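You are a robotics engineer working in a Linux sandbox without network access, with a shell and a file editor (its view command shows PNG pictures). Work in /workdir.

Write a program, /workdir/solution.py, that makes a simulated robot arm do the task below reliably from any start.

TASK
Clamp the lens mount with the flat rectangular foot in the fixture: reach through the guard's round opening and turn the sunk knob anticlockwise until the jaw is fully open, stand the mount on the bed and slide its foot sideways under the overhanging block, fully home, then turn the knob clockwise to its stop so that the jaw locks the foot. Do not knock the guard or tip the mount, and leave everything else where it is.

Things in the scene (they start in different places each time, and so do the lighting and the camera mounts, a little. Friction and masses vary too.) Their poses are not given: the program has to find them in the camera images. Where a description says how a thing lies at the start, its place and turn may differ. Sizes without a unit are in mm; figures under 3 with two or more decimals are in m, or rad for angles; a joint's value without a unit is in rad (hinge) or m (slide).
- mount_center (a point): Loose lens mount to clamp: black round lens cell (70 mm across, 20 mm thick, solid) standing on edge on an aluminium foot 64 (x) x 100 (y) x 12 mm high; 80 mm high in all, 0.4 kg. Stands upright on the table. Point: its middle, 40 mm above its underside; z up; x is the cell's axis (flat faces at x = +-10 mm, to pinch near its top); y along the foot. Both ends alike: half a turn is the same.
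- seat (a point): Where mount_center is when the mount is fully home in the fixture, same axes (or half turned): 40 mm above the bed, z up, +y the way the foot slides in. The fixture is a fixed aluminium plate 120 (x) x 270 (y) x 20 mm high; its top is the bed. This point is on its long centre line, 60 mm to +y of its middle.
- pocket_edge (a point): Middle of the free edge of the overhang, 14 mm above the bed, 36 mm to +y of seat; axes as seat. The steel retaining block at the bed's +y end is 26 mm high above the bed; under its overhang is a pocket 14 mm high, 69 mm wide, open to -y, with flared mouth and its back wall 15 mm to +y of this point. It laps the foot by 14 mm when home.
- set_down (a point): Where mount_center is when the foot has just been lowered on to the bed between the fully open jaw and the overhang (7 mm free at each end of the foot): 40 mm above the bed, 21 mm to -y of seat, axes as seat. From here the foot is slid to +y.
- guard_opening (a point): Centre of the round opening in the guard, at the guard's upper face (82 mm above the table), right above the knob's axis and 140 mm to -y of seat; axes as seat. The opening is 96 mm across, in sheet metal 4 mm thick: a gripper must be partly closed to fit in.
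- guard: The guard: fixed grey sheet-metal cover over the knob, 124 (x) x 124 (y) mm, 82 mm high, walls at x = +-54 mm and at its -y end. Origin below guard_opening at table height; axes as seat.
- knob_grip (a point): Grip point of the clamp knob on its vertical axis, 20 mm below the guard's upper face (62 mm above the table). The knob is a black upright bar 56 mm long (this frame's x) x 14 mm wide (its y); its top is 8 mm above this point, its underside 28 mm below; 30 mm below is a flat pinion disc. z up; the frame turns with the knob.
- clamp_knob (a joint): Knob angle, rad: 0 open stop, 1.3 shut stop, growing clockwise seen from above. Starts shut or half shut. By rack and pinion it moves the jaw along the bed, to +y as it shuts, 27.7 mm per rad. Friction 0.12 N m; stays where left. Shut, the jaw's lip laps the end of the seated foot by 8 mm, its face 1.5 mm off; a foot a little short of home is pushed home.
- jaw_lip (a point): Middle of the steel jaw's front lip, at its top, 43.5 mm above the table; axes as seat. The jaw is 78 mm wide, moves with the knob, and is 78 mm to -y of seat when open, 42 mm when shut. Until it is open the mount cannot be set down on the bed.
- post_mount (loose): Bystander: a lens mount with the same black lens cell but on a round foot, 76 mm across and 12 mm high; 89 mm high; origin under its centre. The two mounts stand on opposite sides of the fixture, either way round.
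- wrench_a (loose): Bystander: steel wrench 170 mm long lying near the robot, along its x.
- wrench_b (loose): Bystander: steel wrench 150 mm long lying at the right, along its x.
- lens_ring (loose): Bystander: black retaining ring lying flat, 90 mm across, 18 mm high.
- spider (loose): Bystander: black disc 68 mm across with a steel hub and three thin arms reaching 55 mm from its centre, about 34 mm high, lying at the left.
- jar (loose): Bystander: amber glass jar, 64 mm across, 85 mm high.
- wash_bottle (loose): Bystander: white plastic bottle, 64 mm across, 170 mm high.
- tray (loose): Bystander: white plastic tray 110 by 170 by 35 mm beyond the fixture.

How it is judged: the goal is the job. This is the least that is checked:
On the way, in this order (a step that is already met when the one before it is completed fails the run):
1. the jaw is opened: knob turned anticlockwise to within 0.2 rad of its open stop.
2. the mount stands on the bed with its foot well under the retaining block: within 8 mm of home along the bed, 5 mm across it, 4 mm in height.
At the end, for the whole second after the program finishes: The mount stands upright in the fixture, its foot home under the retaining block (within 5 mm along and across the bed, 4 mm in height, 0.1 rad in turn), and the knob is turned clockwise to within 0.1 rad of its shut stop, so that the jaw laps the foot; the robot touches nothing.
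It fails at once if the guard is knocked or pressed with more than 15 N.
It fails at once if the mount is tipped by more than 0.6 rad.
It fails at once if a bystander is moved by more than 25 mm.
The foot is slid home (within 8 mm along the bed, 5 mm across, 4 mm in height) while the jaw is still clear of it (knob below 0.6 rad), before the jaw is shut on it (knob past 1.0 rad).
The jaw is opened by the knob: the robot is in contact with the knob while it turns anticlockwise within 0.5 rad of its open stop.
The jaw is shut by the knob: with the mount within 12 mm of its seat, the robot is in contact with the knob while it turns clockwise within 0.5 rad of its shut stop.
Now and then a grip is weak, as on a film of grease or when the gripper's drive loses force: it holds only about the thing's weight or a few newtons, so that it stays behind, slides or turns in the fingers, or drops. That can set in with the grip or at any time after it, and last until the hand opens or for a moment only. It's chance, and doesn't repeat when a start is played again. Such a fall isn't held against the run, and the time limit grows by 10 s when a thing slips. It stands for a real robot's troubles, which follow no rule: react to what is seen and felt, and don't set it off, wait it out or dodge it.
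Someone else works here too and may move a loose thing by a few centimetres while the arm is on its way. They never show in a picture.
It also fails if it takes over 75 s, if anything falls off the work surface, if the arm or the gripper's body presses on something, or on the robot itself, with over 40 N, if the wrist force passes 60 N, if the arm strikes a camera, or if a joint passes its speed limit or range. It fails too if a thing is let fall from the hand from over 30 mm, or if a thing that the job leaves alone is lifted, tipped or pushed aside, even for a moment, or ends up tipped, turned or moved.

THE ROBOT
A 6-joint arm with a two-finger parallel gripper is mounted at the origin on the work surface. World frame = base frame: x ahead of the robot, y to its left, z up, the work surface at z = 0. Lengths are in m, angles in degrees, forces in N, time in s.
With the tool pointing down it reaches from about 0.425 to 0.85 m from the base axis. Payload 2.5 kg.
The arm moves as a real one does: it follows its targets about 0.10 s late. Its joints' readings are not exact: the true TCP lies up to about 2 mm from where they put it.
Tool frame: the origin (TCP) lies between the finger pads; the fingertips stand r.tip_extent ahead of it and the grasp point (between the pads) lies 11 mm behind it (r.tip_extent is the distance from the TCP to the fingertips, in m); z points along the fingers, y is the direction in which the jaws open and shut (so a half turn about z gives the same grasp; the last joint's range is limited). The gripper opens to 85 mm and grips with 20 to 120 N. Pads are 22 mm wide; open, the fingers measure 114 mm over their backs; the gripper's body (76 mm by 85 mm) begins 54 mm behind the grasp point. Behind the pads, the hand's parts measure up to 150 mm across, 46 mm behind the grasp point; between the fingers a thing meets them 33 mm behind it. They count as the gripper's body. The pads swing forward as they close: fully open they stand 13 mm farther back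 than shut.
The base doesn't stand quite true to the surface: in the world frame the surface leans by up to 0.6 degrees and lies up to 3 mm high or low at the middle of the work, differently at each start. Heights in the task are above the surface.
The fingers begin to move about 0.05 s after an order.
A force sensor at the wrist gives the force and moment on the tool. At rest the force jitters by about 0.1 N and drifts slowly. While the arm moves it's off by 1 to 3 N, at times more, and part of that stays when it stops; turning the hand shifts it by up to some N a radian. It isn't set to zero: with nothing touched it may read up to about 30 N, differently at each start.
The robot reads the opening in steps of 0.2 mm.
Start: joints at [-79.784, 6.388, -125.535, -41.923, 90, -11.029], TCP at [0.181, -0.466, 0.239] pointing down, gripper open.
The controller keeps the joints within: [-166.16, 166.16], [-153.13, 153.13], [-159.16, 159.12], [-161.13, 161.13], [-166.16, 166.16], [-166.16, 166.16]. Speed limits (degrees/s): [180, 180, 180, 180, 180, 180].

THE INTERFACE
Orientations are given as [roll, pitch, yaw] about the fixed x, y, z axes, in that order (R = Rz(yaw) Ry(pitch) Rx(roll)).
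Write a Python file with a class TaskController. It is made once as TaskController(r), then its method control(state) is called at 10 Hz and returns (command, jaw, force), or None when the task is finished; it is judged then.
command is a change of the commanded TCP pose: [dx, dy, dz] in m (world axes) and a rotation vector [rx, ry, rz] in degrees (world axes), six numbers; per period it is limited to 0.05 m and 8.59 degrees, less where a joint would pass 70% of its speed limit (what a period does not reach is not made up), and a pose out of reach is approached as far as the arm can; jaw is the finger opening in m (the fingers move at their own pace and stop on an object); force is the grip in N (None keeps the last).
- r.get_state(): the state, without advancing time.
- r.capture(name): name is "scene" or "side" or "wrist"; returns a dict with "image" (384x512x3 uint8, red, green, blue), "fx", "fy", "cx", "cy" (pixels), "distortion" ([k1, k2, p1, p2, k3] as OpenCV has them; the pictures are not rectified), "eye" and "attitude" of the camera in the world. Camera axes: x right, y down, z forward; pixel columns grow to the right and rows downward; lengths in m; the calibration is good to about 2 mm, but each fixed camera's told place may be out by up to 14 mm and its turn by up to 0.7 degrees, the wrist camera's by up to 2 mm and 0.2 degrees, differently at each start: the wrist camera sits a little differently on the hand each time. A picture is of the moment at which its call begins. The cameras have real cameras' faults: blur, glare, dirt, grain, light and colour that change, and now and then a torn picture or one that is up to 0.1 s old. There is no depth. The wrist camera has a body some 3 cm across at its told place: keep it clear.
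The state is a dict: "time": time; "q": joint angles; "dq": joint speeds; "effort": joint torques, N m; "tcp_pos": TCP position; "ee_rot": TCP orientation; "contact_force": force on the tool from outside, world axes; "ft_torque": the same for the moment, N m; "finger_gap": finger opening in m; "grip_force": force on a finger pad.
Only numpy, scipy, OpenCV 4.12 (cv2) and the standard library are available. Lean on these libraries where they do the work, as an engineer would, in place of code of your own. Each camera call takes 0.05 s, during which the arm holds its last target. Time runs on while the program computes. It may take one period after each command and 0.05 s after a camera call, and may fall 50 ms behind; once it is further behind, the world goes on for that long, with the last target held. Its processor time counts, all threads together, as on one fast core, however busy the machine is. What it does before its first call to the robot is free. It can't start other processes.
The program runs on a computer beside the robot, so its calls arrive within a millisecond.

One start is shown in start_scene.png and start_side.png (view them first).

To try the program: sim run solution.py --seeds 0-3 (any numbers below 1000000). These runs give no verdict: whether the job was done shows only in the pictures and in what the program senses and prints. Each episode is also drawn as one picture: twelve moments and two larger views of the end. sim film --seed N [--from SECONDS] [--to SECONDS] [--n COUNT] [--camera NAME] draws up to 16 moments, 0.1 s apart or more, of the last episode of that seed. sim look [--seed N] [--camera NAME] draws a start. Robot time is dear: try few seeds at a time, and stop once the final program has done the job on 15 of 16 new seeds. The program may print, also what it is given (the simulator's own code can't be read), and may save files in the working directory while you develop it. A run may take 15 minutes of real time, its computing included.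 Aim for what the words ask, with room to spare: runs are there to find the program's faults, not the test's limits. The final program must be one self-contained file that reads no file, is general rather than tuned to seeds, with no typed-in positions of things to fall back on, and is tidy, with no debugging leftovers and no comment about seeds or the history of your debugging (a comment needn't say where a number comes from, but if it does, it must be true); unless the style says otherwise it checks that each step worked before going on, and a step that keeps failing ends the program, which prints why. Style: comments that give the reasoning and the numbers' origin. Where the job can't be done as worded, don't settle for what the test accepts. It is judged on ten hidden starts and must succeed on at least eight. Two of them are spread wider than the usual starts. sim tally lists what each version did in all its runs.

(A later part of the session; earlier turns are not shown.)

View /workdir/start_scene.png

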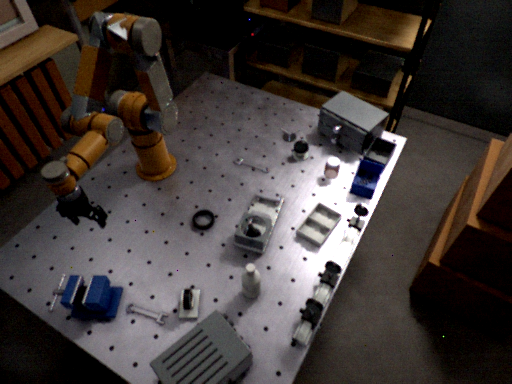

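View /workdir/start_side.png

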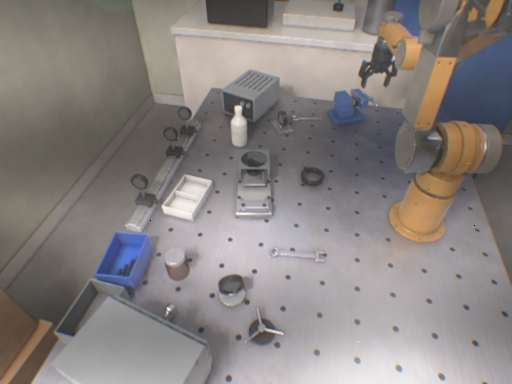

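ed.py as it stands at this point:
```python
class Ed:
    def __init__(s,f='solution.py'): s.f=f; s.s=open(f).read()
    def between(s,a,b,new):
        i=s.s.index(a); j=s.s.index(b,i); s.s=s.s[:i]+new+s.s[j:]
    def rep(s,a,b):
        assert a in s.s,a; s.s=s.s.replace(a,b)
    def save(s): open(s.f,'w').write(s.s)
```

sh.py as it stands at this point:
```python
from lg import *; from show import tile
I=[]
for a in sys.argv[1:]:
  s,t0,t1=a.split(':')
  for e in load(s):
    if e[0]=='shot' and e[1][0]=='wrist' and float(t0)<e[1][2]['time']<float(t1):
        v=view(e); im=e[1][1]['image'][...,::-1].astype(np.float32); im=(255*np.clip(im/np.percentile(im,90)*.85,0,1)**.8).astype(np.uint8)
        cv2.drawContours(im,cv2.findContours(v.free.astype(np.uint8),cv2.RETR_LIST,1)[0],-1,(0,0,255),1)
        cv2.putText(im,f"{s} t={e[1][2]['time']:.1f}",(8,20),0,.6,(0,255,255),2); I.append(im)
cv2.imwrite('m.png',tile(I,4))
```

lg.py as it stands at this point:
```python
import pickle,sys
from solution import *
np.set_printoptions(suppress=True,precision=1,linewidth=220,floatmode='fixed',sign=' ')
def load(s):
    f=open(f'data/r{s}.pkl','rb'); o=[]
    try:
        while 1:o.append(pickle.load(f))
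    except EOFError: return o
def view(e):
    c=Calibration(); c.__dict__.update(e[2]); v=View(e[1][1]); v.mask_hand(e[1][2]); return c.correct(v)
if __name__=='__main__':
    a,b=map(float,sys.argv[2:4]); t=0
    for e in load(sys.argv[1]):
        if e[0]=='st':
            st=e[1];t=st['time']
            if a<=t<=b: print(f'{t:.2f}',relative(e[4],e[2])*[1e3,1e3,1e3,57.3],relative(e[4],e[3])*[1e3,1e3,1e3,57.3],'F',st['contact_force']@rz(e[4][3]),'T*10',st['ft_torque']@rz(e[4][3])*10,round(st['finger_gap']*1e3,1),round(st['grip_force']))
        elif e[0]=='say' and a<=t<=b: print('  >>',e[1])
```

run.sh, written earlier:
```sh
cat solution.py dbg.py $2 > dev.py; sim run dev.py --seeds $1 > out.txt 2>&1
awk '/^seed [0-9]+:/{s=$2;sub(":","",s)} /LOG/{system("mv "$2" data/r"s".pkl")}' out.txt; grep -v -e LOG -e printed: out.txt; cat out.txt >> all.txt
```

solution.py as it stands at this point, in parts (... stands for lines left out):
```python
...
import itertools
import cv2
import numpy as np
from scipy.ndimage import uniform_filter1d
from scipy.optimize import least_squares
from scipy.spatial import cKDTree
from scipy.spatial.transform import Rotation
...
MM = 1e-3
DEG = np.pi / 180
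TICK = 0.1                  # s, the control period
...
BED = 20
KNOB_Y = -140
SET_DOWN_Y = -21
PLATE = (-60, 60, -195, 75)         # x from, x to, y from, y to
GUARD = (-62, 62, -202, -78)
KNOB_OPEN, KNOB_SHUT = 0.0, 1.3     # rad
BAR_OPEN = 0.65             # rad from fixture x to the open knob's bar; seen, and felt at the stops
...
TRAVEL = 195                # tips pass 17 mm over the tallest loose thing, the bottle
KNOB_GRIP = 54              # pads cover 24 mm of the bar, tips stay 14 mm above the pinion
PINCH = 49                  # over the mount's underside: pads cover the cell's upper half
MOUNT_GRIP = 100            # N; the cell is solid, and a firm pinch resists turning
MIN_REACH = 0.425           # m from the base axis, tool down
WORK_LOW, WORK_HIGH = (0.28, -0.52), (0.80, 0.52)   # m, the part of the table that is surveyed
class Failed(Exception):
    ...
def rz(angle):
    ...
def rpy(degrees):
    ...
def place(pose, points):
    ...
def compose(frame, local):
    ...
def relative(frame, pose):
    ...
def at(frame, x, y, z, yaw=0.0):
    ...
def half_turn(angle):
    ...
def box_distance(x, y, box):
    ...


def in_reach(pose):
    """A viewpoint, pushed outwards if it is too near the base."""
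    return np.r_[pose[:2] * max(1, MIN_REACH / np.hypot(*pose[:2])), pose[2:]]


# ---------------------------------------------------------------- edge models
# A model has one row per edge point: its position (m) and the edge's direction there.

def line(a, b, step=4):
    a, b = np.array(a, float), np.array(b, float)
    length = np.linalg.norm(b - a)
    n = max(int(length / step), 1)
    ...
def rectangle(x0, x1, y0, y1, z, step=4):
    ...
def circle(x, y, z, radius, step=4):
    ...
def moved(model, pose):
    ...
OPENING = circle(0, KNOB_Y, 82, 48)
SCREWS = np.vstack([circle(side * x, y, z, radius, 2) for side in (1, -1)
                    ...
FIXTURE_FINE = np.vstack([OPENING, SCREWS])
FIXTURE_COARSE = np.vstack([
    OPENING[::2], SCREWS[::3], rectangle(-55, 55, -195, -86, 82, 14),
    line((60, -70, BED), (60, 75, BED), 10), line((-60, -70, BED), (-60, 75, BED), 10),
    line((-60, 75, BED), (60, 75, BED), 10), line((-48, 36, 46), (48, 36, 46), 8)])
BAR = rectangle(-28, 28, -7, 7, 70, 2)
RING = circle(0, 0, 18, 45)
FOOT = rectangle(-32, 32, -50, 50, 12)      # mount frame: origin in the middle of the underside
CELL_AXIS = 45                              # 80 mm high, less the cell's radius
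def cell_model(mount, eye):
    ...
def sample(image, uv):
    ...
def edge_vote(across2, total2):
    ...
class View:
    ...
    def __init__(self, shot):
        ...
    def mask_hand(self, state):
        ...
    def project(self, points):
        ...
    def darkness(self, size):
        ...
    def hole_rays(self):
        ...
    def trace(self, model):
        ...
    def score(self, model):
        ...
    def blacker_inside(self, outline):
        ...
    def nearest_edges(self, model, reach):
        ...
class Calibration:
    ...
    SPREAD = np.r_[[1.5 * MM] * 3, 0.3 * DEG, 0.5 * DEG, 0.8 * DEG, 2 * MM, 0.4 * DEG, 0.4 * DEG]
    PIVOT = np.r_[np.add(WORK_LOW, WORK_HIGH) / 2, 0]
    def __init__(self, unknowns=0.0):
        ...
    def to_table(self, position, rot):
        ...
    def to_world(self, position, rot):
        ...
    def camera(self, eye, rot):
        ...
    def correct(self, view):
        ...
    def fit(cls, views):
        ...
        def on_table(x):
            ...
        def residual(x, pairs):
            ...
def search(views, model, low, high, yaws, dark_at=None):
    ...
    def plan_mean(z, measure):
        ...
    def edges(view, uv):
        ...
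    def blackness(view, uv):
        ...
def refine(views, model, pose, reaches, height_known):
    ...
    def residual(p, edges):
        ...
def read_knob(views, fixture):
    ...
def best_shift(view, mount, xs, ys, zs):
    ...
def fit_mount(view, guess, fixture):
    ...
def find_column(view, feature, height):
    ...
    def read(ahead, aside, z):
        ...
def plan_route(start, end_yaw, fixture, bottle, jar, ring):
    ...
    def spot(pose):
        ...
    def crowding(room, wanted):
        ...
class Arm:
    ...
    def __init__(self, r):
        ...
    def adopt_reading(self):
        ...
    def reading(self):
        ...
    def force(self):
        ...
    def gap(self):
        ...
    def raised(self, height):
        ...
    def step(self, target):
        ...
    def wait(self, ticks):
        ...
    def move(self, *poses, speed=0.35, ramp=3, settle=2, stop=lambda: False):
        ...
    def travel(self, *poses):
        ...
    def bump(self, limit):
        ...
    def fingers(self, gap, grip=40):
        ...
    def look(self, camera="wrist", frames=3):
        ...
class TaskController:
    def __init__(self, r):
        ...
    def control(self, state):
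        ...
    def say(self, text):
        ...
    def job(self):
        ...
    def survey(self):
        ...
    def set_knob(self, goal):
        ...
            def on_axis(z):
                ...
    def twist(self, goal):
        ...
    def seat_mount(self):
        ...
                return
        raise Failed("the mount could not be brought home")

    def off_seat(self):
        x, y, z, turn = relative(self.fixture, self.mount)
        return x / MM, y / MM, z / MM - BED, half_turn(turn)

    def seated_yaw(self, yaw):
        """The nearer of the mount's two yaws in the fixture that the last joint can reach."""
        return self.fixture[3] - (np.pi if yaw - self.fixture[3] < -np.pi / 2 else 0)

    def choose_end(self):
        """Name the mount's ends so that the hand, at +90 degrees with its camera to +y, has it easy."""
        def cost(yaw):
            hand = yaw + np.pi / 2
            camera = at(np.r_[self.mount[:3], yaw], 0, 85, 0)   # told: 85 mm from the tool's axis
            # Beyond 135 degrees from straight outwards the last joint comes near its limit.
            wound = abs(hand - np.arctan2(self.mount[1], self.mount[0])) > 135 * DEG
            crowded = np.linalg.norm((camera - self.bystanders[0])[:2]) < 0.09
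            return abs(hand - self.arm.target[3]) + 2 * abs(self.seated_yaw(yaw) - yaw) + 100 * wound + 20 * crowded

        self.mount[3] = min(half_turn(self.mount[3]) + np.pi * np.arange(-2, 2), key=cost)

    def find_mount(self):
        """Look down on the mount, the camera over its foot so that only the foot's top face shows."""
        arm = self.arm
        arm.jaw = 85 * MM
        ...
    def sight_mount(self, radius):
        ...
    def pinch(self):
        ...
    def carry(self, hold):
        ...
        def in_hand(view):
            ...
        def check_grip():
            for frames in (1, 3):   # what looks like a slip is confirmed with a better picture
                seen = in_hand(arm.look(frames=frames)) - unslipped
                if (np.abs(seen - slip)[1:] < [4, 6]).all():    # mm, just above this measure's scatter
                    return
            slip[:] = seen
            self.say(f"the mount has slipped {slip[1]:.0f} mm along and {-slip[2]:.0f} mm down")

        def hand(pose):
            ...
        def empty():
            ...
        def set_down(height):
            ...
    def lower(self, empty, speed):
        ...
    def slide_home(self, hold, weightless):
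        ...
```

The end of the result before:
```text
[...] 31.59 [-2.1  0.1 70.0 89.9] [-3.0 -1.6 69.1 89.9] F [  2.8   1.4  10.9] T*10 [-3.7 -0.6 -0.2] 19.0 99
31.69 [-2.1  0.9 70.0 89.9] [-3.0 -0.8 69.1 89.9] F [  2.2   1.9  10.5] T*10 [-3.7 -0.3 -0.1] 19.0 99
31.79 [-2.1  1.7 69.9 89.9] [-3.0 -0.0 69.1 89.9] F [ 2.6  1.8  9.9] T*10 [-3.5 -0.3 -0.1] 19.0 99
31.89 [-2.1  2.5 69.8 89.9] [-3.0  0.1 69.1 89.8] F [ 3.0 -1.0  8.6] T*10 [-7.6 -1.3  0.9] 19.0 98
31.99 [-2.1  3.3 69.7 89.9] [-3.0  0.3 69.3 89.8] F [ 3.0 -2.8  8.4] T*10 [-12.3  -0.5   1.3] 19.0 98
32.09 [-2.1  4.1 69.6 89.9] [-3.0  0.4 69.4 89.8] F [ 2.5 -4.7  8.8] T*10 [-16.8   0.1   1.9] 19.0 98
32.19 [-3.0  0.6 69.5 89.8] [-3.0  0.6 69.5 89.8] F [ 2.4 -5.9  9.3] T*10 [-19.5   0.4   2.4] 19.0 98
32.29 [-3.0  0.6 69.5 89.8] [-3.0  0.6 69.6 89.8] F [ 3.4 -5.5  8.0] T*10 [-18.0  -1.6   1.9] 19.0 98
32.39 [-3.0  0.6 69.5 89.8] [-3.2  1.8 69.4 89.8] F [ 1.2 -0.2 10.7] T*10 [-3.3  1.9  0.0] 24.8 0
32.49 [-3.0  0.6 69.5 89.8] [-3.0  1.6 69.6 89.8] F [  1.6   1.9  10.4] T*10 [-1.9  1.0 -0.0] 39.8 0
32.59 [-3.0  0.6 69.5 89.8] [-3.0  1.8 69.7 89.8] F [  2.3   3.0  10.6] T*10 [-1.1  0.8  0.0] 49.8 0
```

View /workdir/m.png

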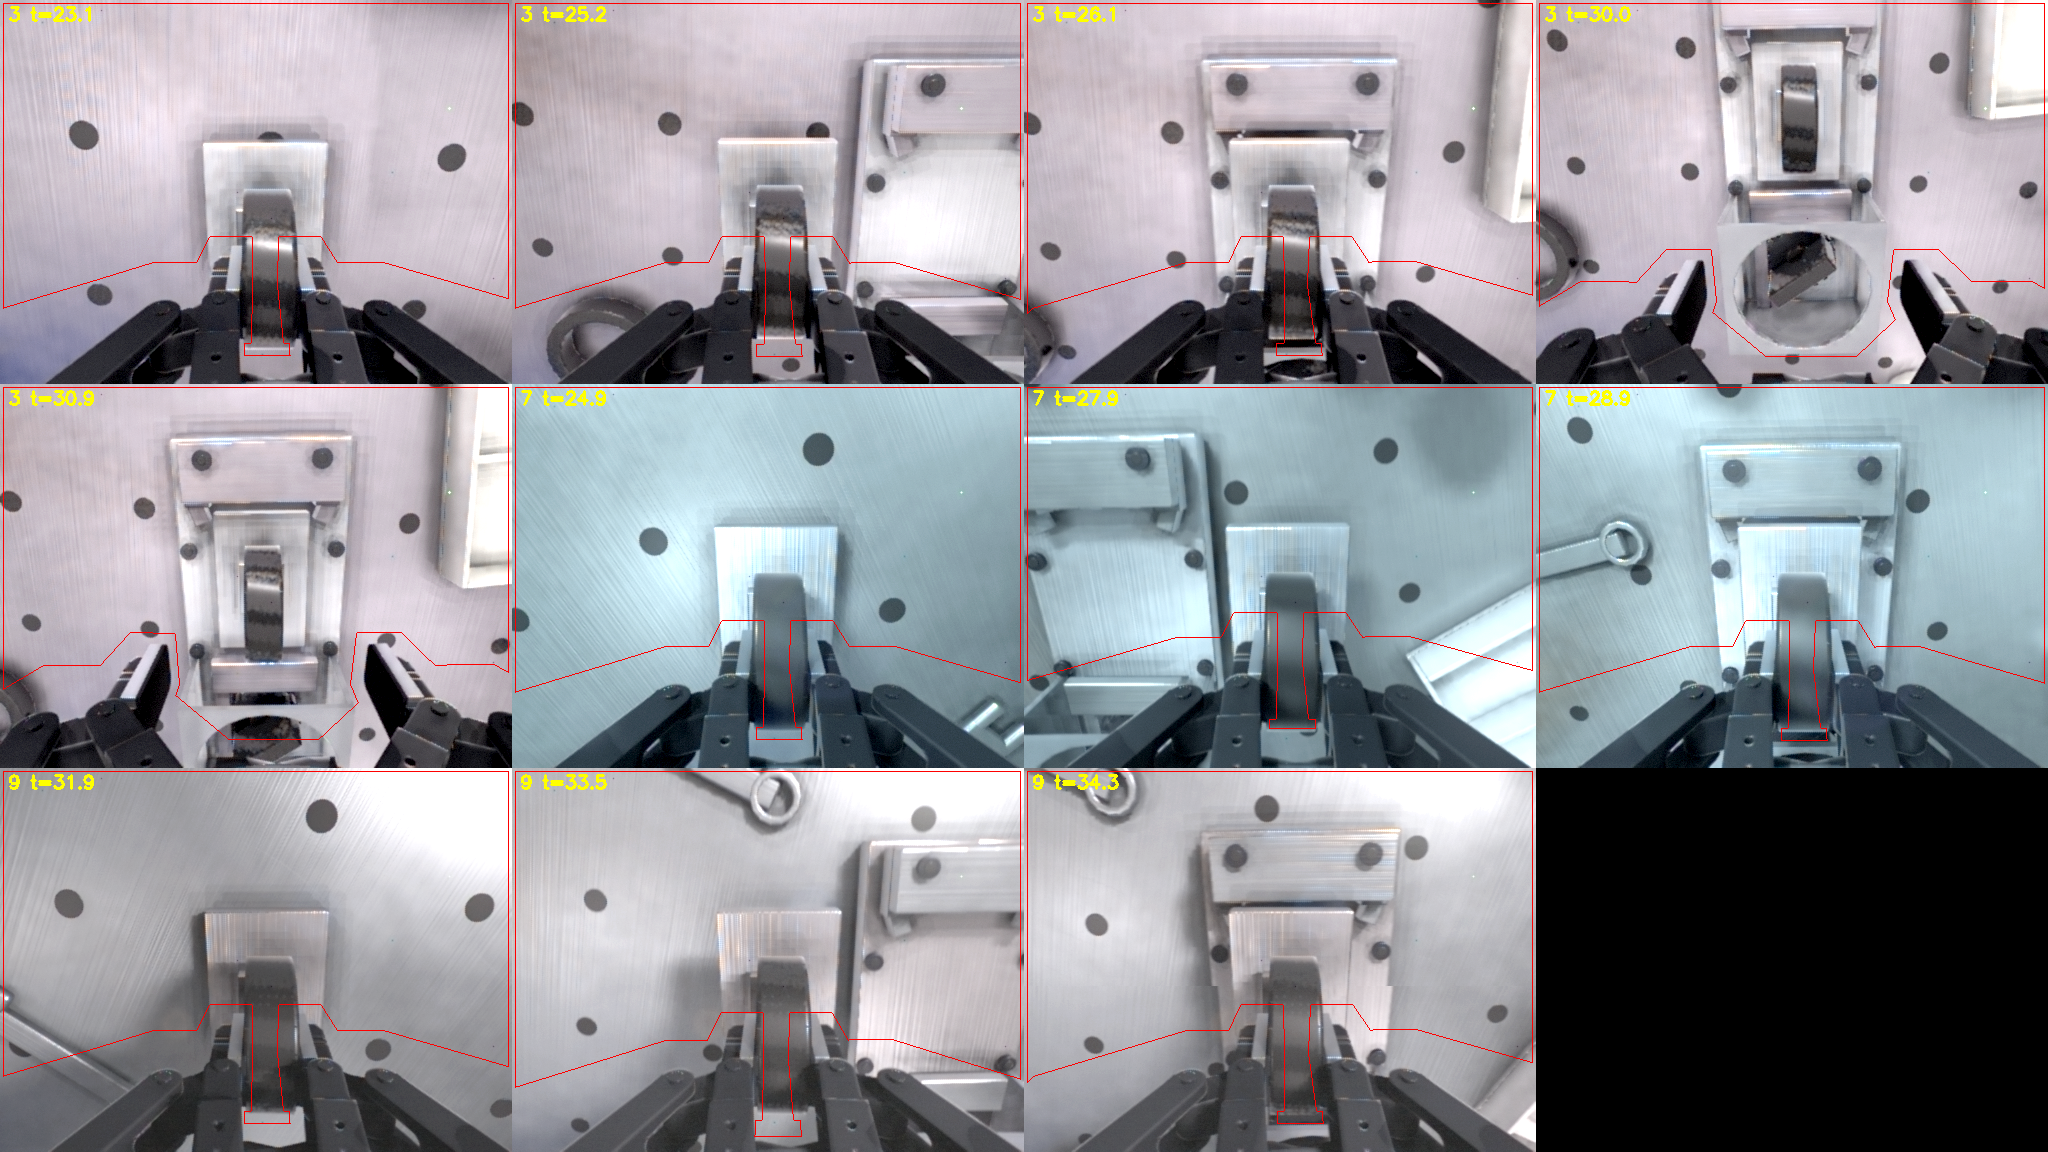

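```bash
cd /workdir; python3 - <<'E'
from ed import Ed
e=Ed()
e.between('''                if (np.abs(seen - slip)[1:]''','''            self.say(f"the mount has slipped {slip''','''                # The background can throw this measure by 3 mm along and 6 mm down. Smaller slips
                # do no harm: there are 7 mm free at the foot's ends and 16 over the pocket's flare.
                slipped = np.abs(seen - slip) > [0, 4, 9]
                if not slipped.any():
                    return
            slip[slipped] = seen[slipped]
''')
e.between('    def seated_yaw','    def choose_end','''    def seated_yaw(self, yaw):
        """The nearer of the mount's two yaws in the fixture that the last joint can reach."""
        return min(self.fixture[3] - np.array([0, np.pi]),
                   key=lambda seated: abs(seated - yaw) + 100 * wound_up(self.fixture, seated + np.pi / 2))

''')
e.between("            # Beyond 135 degrees","        self.mount[3] = min","""            by_bottle = np.linalg.norm((camera - self.bystanders[0])[:2]) < 0.09
            return (abs(hand - self.arm.target[3]) + 2 * abs(self.seated_yaw(yaw) - yaw)
                    + 20 * by_bottle + 100 * wound_up(self.mount, hand))

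""")
e.rep('''# ---------------------------------------------------------------- edge models''','''def wound_up(where, hand_yaw):
    """Whether the last joint would come within 11 degrees of its limit of 166.

    With the tool down it stands at q1 - yaw, and in the start pose q1 trails the TCP's bearing by 11.
    """
    return abs(np.arctan2(where[1], where[0]) - 11 * DEG - hand_yaw) > 155 * DEG


# ---------------------------------------------------------------- edge models''')
e.save()
E
mk(){ cat > inj.py <<E
_T2=TaskController
class TaskController(_T2):
    n=0; k=0
    def control(s,st):
        c=_T2.control(s,st)
        if c is None or s.fixture is None: return c
        x,y,z,a=relative(s.fixture,s.arm.reading())*[1e3,1e3,1e3,57.3]
        if s.n==0 and c[2]==100 and abs(x)<$1 and abs(y+16)<8 and z>90: s.n=1
        if 0<s.n<3: s.n+=1; print('      INJECT',x); return c[0],0.024,c[2]
        if $2 and s.k<2 and abs(y+140)<5 and z<60:
            if c[1]==0 and a>10: s.k=1; return c[0],0.022,c[2]
            if c[1]>0 and s.k: s.k=2
        return c
E
}
mk 112 0; bash run.sh 10 inj.py; mk 85 1; bash run.sh 11 inj.py; mk 45 0; bash run.sh 12 inj.py
```

```text
seed 10: ran (31.46 s, 0.96 s of it while the program computed)
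  peaks (forces smoothed over 0.04 s; joint_speed as a share of its limit): {'wrist_N': 13.87, 'joint_speed': 0.48}
     11.2 s  found the fixture (match 0.68) and the mount (match 0.76); knob at 1.13 rad
     18.7 s  knob seen at 0.01 rad; its stop was felt
          fit [ -55.9 -417.3   -0.1  115.6] 0.92
          fit [ -55.7 -417.3   -0.1  115.7] 0.81
          fit [ -54.8 -419.1   -0.1  -64.6] 0.58
          sag [0. 1. 0.]
          route [[-55, -419, 50, -65], [150, -199, 50, -32], [115, -16, 50, 0], [0, -16, 50, 0]] fix [ 0.602  0.114  0.    -0.325] by [array([ 0.696, -0.288]), array([0.72, 0.32]), array([ 0.358, -0.135])] 0.08
          sag [ 0.  0. -1.]
          INJECT 111.26469071653642
          INJECT 104.26610840252728
     27.3 s  the mount met something on the way and was put down
     29.9 s  STOPPED: the mount is not to be seen standing upright near where it last was
seed 10 drawn, picture: /workdir/pics/film_32_10.png
1 run
seed 11: ran (53.91 s, 1.01 s of it while the program computed)
  peaks (forces smoothed over 0.04 s; joint_speed as a share of its limit): {'wrist_N': 17.31, 'joint_speed': 0.53}
     10.8 s  found the fixture (match 0.73) and the mount (match 0.63); knob at 0.87 rad
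     18.3 s  knob seen at 0.22 rad; its stop was not felt
     24.4 s  knob seen at 0.00 rad; its stop was felt
          fit [-61.8 426.3   0.2  35.5] 0.78
          fit [-62.1 427.3   0.2  35.6] 0.69
          fit [-61.4 428.4   0.2  35. ] 0.47
          sag [ 0. -1. -3.]
          route [[-61, 427, 50, 35], [90, 116, 50, 35], [115, -16, 50, 0], [0, -16, 50, 0]] fix [ 0.467 -0.059 -0.    -0.43 ] by [array([ 0.744, -0.376]), array([0.704, 0.296]), array([ 0.578, -0.358])] 0.12
          sag [ 0. -1. -3.]
          INJECT 73.16387289003994
          INJECT 54.62425261962202
          sag [ 0. -5. -2.]
     35.9 s  the mount touched down 31.4 mm above the bed
          fit [  3.9 -25.4  19.9   4.9] 0.77
          fit [  4.2 -25.3  20.1 185.4] 0.74
     37.4 s  mount seen 3.9, -25.4, -0 mm and 4.9 degrees from its seat
          fit [  3.8 -25.4  20.    3.8] 0.67
          fit [  4.4 -25.3  20.2 185.6] 0.61
          fit [ 2.2  0.5 20.  -1.3] 0.6
          fit [  2.7 -30.5  20.2 180.5] 0.42
     44.8 s  mount seen 2.2, 0.5, -0 mm and -1.3 degrees from its seat
     52.5 s  knob seen at 1.30 rad; its stop was felt
     52.5 s  done: the mount is home and the jaw is shut
seed 11 drawn, picture: /workdir/pics/film_33_11.png
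1 run
seed 12: ran (60.05 s, 1.25 s of it while the program computed)
  peaks (forces smoothed over 0.04 s; joint_speed as a share of its limit): {'wrist_N': 20.62, 'joint_speed': 0.46}
     10.6 s  found the fixture (match 0.72) and the mount (match 0.57); knob at 0.86 rad
     16.7 s  knob seen at 0.13 rad; its stop was not felt
     22.4 s  knob seen at 0.05 rad; its stop was felt
          fit [ 125.3 -357.4    0.7  147. ] 0.87
          fit [ 125.5 -357.4    0.7  147.2] 0.83
          fit [ 127.4 -357.9    0.7  -33.6] 0.55
          sag [ 0. -2. -4.]
          route [[127, -359, 50, -34], [120, -171, 50, 0], [115, -16, 50, 0], [0, -16, 50, 0]] fix [ 0.648  0.168 -0.001 -0.292] by [array([ 0.728, -0.336]), array([0.696, 0.328]), array([ 0.338, -0.172])] 0.1
          sag [ 0. -2. -3.]
          INJECT 34.060690532829646
          INJECT 16.5447476979226
          sag [0. 2. 6.]
          sag [0. 0. 4.]
     31.3 s  the mount touched down 31.0 mm above the bed
          fit [  8.4 -29.   20.7 178.8] 0.63
     32.9 s  mount seen 8.4, -29.0, 1 mm and -1.2 degrees from its seat
          fit [  8.2 -33.8  20.7 178.9] 0.48
          fit [  0.8 -15.2  20.   -0.5] 0.86
          fit [  0.9 -15.1  20.7 179.5] 0.85
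     39.4 s  mount seen 0.8, -15.2, -0 mm and -0.5 degrees from its seat
          fit [  0.9 -15.5  20.   -0.8] 0.77
          fit [  0.9 -15.2  20.7 179.3] 0.73
          fit [ 1.   1.2 20.  -0.6] 0.79
          fit [  1.    1.5  20.7 179.4] 0.76
     46.1 s  mount seen 1.0, 1.2, -0 mm and -0.6 degrees from its seat
     52.5 s  knob seen at 0.77 rad; its stop was not felt
     58.6 s  knob seen at 1.30 rad; its stop was felt
     58.6 s  done: the mount is home and the jaw is shut
seed 12 drawn, picture: /workdir/pics/film_34_12.png
1 run
```

```bash
cd /workdir; python3 sh.py 10:25:31 11:33:38 12:29:35; python3 lg.py 10 26 27.5; echo; python3 lg.py 12 13.3 15.3; echo; python3 lg.py 12 19 21;echo; python3 lg.py 12 49.3 51.2
```

View /workdir/m.png

```text
26.02 [117.2 -36.7  99.3  86.5] [122.9 -77.2  96.6  79.3] F [-1.6 23.4  9.2] T*10 [-7.8 -3.5  4.2] 19.0 98
26.12 [114.5 -22.7  99.3  88.9] [118.8 -56.3  96.6  83.1] F [-2.0 22.6  9.5] T*10 [-7.6 -3.7  4.7] 19.0 98
26.22 [113.1 -15.7  99.3  90.2] [114.7 -36.1  96.5  86.5] F [-4.3 24.3  8.8] T*10 [-6.1 -3.3  5.1] 19.0 98
26.32 [106.7 -15.7  99.3  90.2] [112.6 -22.6  97.1  88.9] F [-3.2 21.6  9.2] T*10 [-6.1 -3.6  5.3] 19.0 98
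26.47 [ 93.9 -15.7  99.3  90.2] [111.3 -16.3  98.1  90.1] F [-1.1 22.3  9.8] T*10 [-6.6 -5.6  5.5] 19.0 98
26.57 [ 74.8 -15.7  99.3  90.2] [104.3 -17.4  97.3  90.1] F [-0.1 21.4 11.6] T*10 [-7.7 -4.2  5.5] 23.6 0
26.67 [ 55.6 -15.7  99.3  90.2] [ 91.6 -17.3  98.7  90.1] F [  1.3  20.8   8.9] T*10 [-9.2 -8.7  5.0] 24.1 3
26.77 [ 73.6 -17.2  98.9  90.2] [ 73.6 -17.2  98.9  90.2] F [ 11.7  24.9   8.3] T*10 [ -1.5 -46.1   8.7] 19.2 86
26.87 [ 73.6 -17.2  98.9  90.2] [ 65.7 -16.0 103.2  90.2] F [-5.4 17.6 28.0] T*10 [-15.2   3.1   4.8] 18.3 93
26.97 [ 73.6 -17.2  98.9  90.2] [ 73.5 -16.9 102.1  90.2] F [-1.0 21.8 15.5] T*10 [-9.0 -4.4  5.1] 18.3 96
27.07 [ 73.6 -17.2  96.9  90.2] [ 74.6 -16.6 101.1  90.2] F [-2.3 22.8 18.1] T*10 [-10.0  -2.3   5.4] 18.3 95
27.17 [ 74.8 -16.5 100.9  90.2] [ 74.8 -16.5 100.9  90.2] F [-2.5 24.0 21.7] T*10 [-8.4 -0.7  5.0] 18.3 95
  >> the mount met something on the way and was put down
27.27 [ 74.8 -16.5 100.9  90.2] [ 75.1 -16.2 100.6  90.2] F [-3.5 23.9 21.0] T*10 [-8.9  1.8  4.6] 18.3 94
27.37 [ 74.8 -16.5 100.9  90.2] [ 74.8 -16.6 100.2  90.2] F [-2.4 22.8 13.5] T*10 [-7.3 -4.0  5.3] 24.1 0
27.47 [ 74.8 -16.5 100.9  90.2] [ 73.7 -16.5  99.0  90.3] F [-2.8 23.0 13.1] T*10 [-6.9 -3.3  5.4] 38.8 0

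13.32 [   0.0 -140.0   54.0  -12.1] [  -0.6 -140.6   53.6  -12.1] F [-0.1 17.7 -4.5] T*10 [-9.0  0.7  3.6] 36.0 0
13.42 [   0.0 -140.0   54.0  -12.1] [  -0.3 -140.6   53.7  -12.1] F [-0.1 17.5 -4.2] T*10 [-9.0  0.8  3.5] 36.0 0
13.52 [   0.0 -140.0   54.0  -12.1] [  -0.3 -140.6   53.7  -12.1] F [-0.2 17.3 -4.2] T*10 [-9.1  0.8  3.5] 30.2 0
13.62 [   0.0 -140.0   54.0  -12.1] [  -0.3 -140.5   53.7  -12.1] F [ 0.8 16.5 -4.2] T*10 [-8.0 -0.4  3.6] 15.2 1
13.72 [   0.0 -140.0   54.0  -12.1] [  -0.3 -140.1   53.9  -12.1] F [ 0.5 19.7 -4.6] T*10 [-6.6  0.7  3.8] 13.3 44
13.82 [   0.0 -139.9   54.0  -10.1] [  -0.2 -140.1   53.9  -12.1] F [ 0.2 19.6 -3.1] T*10 [-7.6  2.1  3.7] 13.3 44
13.92 [   0.0 -139.9   54.0   -6.1] [  -0.2 -140.1   53.9  -11.5] F [-0.2 19.6 -2.2] T*10 [-7.7  2.8  2.2] 13.3 44
14.02 [   0.0 -139.8   54.0   -1.1] [  -0.2 -140.1   53.9   -9.2] F [ 1.1 19.8 -3.0] T*10 [-7.9  2.3  1.8] 13.3 44
14.12 [   0.1 -139.7   54.0    3.9] [  -0.2 -140.1   53.9   -5.2] F [ 1.6 20.4 -3.0] T*10 [-7.8  1.8  1.3] 13.3 44
14.22 [   0.2 -139.6   54.0    8.9] [  -0.2 -140.0   53.9   -0.4] F [ 2.8 20.7 -3.7] T*10 [-7.8  1.3  0.9] 13.3 44
14.32 [   0.2 -139.6   54.0   13.9] [  -0.2 -140.0   53.9    4.5] F [-1.0 18.9 -2.8] T*10 [-8.3  3.2  0.4] 13.3 44
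14.42 [   0.2 -139.5   54.0   18.9] [  -0.2 -139.9   53.9    9.5] F [-0.3 19.2 -3.5] T*10 [-8.5  4.2 -0.2] 13.3 44
14.52 [   0.1 -139.4   54.0   23.9] [  -0.2 -139.9   53.9   14.5] F [-0.8 20.6 -2.8] T*10 [-8.5  3.9 -0.8] 13.3 44
14.62 [   0.1 -139.4   54.0   28.5] [  -0.2 -139.9   53.9   19.5] F [-0.4 20.1 -2.4] T*10 [-9.2  3.7 -1.4] 13.3 44
14.72 [   0.1 -139.3   54.0   31.2] [  -0.3 -139.8   53.9   24.4] F [-0.8 20.8 -3.7] T*10 [-9.4  3.5 -2.0] 13.3 44
14.82 [   0.1 -139.2   54.0   32.8] [  -0.3 -139.8   53.9   28.4] F [-0.1 19.4 -3.0] T*10 [-10.0   3.6  -2.4] 13.3 44
14.92 [   0.1 -139.2   54.0   31.1] [  -0.3 -139.8   53.9   31.1] F [-1.0 18.8 -3.4] T*10 [-10.4   3.4  -2.5] 13.3 44
15.02 [   0.1 -139.2   54.0   31.1] [  -0.3 -139.7   53.9   32.0] F [-1.7 18.7 -2.1] T*10 [-10.6   5.8  -2.3] 13.3 45
15.12 [   0.1 -139.2   54.0   31.1] [  -0.2 -140.0   53.7   31.3] F [-0.1 17.4 -4.9] T*10 [-9.1 -0.1 -1.3] 19.2 0
15.22 [   0.1 -139.2   54.0   31.1] [   0.0 -139.9   53.9   31.1] F [ 0.2 17.6 -4.3] T*10 [-8.9 -0.1 -1.3] 31.8 0

19.07 [  -0.0 -140.0   54.0   29.9] [  -0.7 -140.6   54.6   29.9] F [ 0.2 17.4 -4.4] T*10 [-9.1 -0.0 -1.2] 36.0 0
19.17 [  -0.0 -140.0   54.0   29.9] [  -0.6 -140.6   53.5   29.9] F [-0.0 17.5 -4.5] T*10 [-9.2 -0.1 -1.1] 36.0 0
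19.27 [  -0.0 -140.0   54.0   29.9] [  -0.3 -140.5   53.7   29.9] F [ 0.4 17.3 -4.3] T*10 [-9.2 -0.2 -1.2] 36.0 0
19.37 [  -0.0 -140.0   54.0   29.9] [  -0.4 -140.5   53.7   29.9] F [ 0.2 17.6 -4.0] T*10 [-9.3 -0.0 -1.2] 30.2 0
19.47 [  -0.0 -140.0   54.0   29.9] [  -0.4 -140.2   53.7   29.9] F [-3.0 17.5 -1.4] T*10 [-4.9  7.8 -0.3] 15.2 3
19.57 [  -0.0 -140.0   54.0   29.9] [  -0.5 -139.9   53.8   29.9] F [-6.3 20.1  0.2] T*10 [-5.6 12.3 -1.2] 13.3 44
19.67 [  -0.2 -139.9   54.0   31.9] [  -0.5 -139.9   53.8   29.9] F [-6.0 19.6  1.5] T*10 [-6.7 11.9 -1.3] 13.3 44
19.77 [  -0.4 -139.9   54.0   33.2] [  -0.6 -139.9   53.8   30.4] F [-5.6 18.8  1.3] T*10 [-7.2 11.8 -2.5] 13.3 43
19.87 [  -0.6 -139.8   54.0   34.0] [  -0.6 -139.9   53.8   31.9] F [-6.0 19.3  1.0] T*10 [-7.6 11.6 -2.6] 13.3 43
19.97 [  -0.8 -139.8   54.0   34.8] [  -0.6 -139.9   53.8   33.1] F [-6.1 19.3  1.2] T*10 [-7.9 12.2 -2.7] 13.3 43
20.07 [  -0.9 -139.7   54.0   35.6] [  -0.6 -139.9   53.9   34.0] F [-4.6 20.1  0.2] T*10 [-7.3  9.3 -2.8] 13.3 43
20.17 [  -1.0 -139.6   54.0   36.4] [  -0.6 -139.9   53.9   34.8] F [-2.8 20.0 -0.8] T*10 [-6.4  6.2 -2.9] 13.3 43
20.27 [  -1.0 -139.5   54.0   37.2] [  -0.7 -139.9   53.9   35.7] F [ 0.5 20.3 -2.1] T*10 [-5.9  1.4 -3.1] 13.3 43
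20.37 [  -1.0 -139.4   54.0   38.0] [  -0.7 -139.9   53.9   36.5] F [ 1.7 20.9 -3.8] T*10 [-4.8 -2.6 -3.2] 13.3 43
20.47 [  -0.9 -139.3   54.0   38.8] [  -0.7 -139.9   53.9   37.3] F [ 2.9 20.8 -3.7] T*10 [-4.1 -4.9 -3.3] 13.3 43
20.57 [  -0.9 -139.3   54.0   38.0] [  -0.7 -140.0   53.9   38.0] F [ 3.1 21.3 -3.7] T*10 [-4.2 -4.6 -7.6] 13.3 42
20.67 [  -0.9 -139.3   54.0   38.0] [  -0.8 -140.0   53.9   38.3] F [ 2.9 21.3 -3.6] T*10 [ -3.9  -4.5 -10.2] 13.3 42
20.77 [  -0.9 -139.3   54.0   38.0] [  -1.5 -140.8   53.1   38.2] F [ 0.0 16.9 -4.3] T*10 [-9.1  0.1 -2.2] 19.2 0
20.87 [  -0.9 -139.3   54.0   38.0] [  -1.5 -140.7   53.3   38.1] F [ 0.4 17.8 -3.8] T*10 [-8.8 -0.4 -2.1] 31.8 0
20.97 [  -0.9 -139.3   58.8   38.0] [  -1.7 -140.9   52.9   38.0] F [ 0.4 17.3 -4.3] T*10 [-9.2 -0.2 -2.1] 32.1 0

49.35 [   0.0 -140.0   54.0   37.2] [  -0.3 -140.6   53.7   37.2] F [ 0.1 17.3 -4.2] T*10 [-9.1 -0.2 -2.0] 30.2 0
49.45 [   0.0 -140.0   54.0   37.2] [  -0.3 -140.4   53.7   37.2] F [-2.6 14.8 -0.9] T*10 [-6.7  8.2 -1.2] 15.2 3
49.55 [   0.0 -140.0   54.0   37.2] [  -0.6 -140.0   53.8   37.2] F [-8.1 19.8  1.2] T*10 [-6.0 15.0 -1.9] 13.3 43
49.65 [  -0.3 -139.9   54.0   35.2] [  -0.6 -140.0   53.8   37.2] F [-7.9 19.1  2.7] T*10 [-7.1 13.7 -2.0] 13.3 43
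49.75 [  -0.5 -139.9   54.0   31.2] [  -0.6 -139.9   53.8   36.7] F [-7.6 19.2  2.3] T*10 [-7.8 12.7 -0.6] 13.3 43
49.85 [  -0.7 -139.8   54.0   26.2] [  -0.6 -139.9   53.8   34.4] F [-7.0 18.9  1.2] T*10 [-8.2 12.5 -0.2] 13.3 43
49.95 [  -0.9 -139.8   54.0   21.2] [  -0.6 -139.9   53.8   30.4] F [-6.0 17.9  1.2] T*10 [-7.7  9.8  0.2] 13.3 43
50.05 [  -1.1 -139.8   54.0   16.2] [  -0.6 -139.9   53.8   25.6] F [-4.0 18.7 -1.2] T*10 [-7.1  6.3  0.7] 13.3 43
50.15 [  -1.2 -139.7   54.0   11.2] [  -0.6 -140.0   53.8   20.7] F [-3.4 19.1 -2.3] T*10 [-6.5  3.3  1.4] 13.3 43
50.25 [  -1.2 -139.6   54.0    6.2] [  -0.7 -140.0   53.9   15.7] F [-0.9 20.3 -3.6] T*10 [-5.9  1.2  1.9] 13.3 43
50.35 [  -1.2 -139.5   54.0    1.2] [  -0.7 -140.0   53.9   10.7] F [ 0.2 20.7 -3.5] T*10 [-5.6 -0.0  2.4] 13.3 43
50.45 [  -1.2 -139.4   54.0   -3.8] [  -0.7 -140.0   53.9    5.6] F [ 0.1 21.5 -3.7] T*10 [-5.5 -0.3  2.9] 13.3 43
50.55 [  -1.3 -139.3   54.0   -8.8] [  -0.7 -140.0   53.8    0.6] F [ 0.2 20.6 -3.0] T*10 [-5.4 -0.5  3.6] 13.3 43
50.65 [  -1.3 -139.3   54.0   -4.4] [  -0.7 -140.0   53.9   -4.4] F [-0.4 21.0 -3.0] T*10 [-5.4 -0.8  4.0] 13.3 43
50.75 [  -1.3 -139.3   54.0   -4.4] [  -0.6 -140.0   53.9   -6.6] F [-0.5 20.0 -4.0] T*10 [-5.5 -0.8  2.5] 13.3 42
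50.85 [  -1.3 -139.3   54.0   -4.4] [  -0.9 -140.5   53.5   -5.0] F [ 0.6 17.9 -4.2] T*10 [-8.5  0.9  2.8] 19.2 0
50.95 [  -1.3 -139.3   54.0   -4.4] [  -1.2 -140.3   53.4   -4.5] F [ 0.0 17.7 -3.7] T*10 [-8.8  0.7  2.7] 31.8 0
51.05 [  -1.3 -139.3   58.8   -4.4] [  -1.4 -140.4   53.2   -4.5] F [ 0.2 17.1 -4.1] T*10 [-9.1  0.6  2.7] 32.1 0
51.15 [  -1.3 -139.3   68.3   -4.4] [  -1.8 -140.3   53.9   -4.4] F [ 0.4 17.3 -4.9] T*10 [-9.1  0.8  2.7] 32.1 0
```

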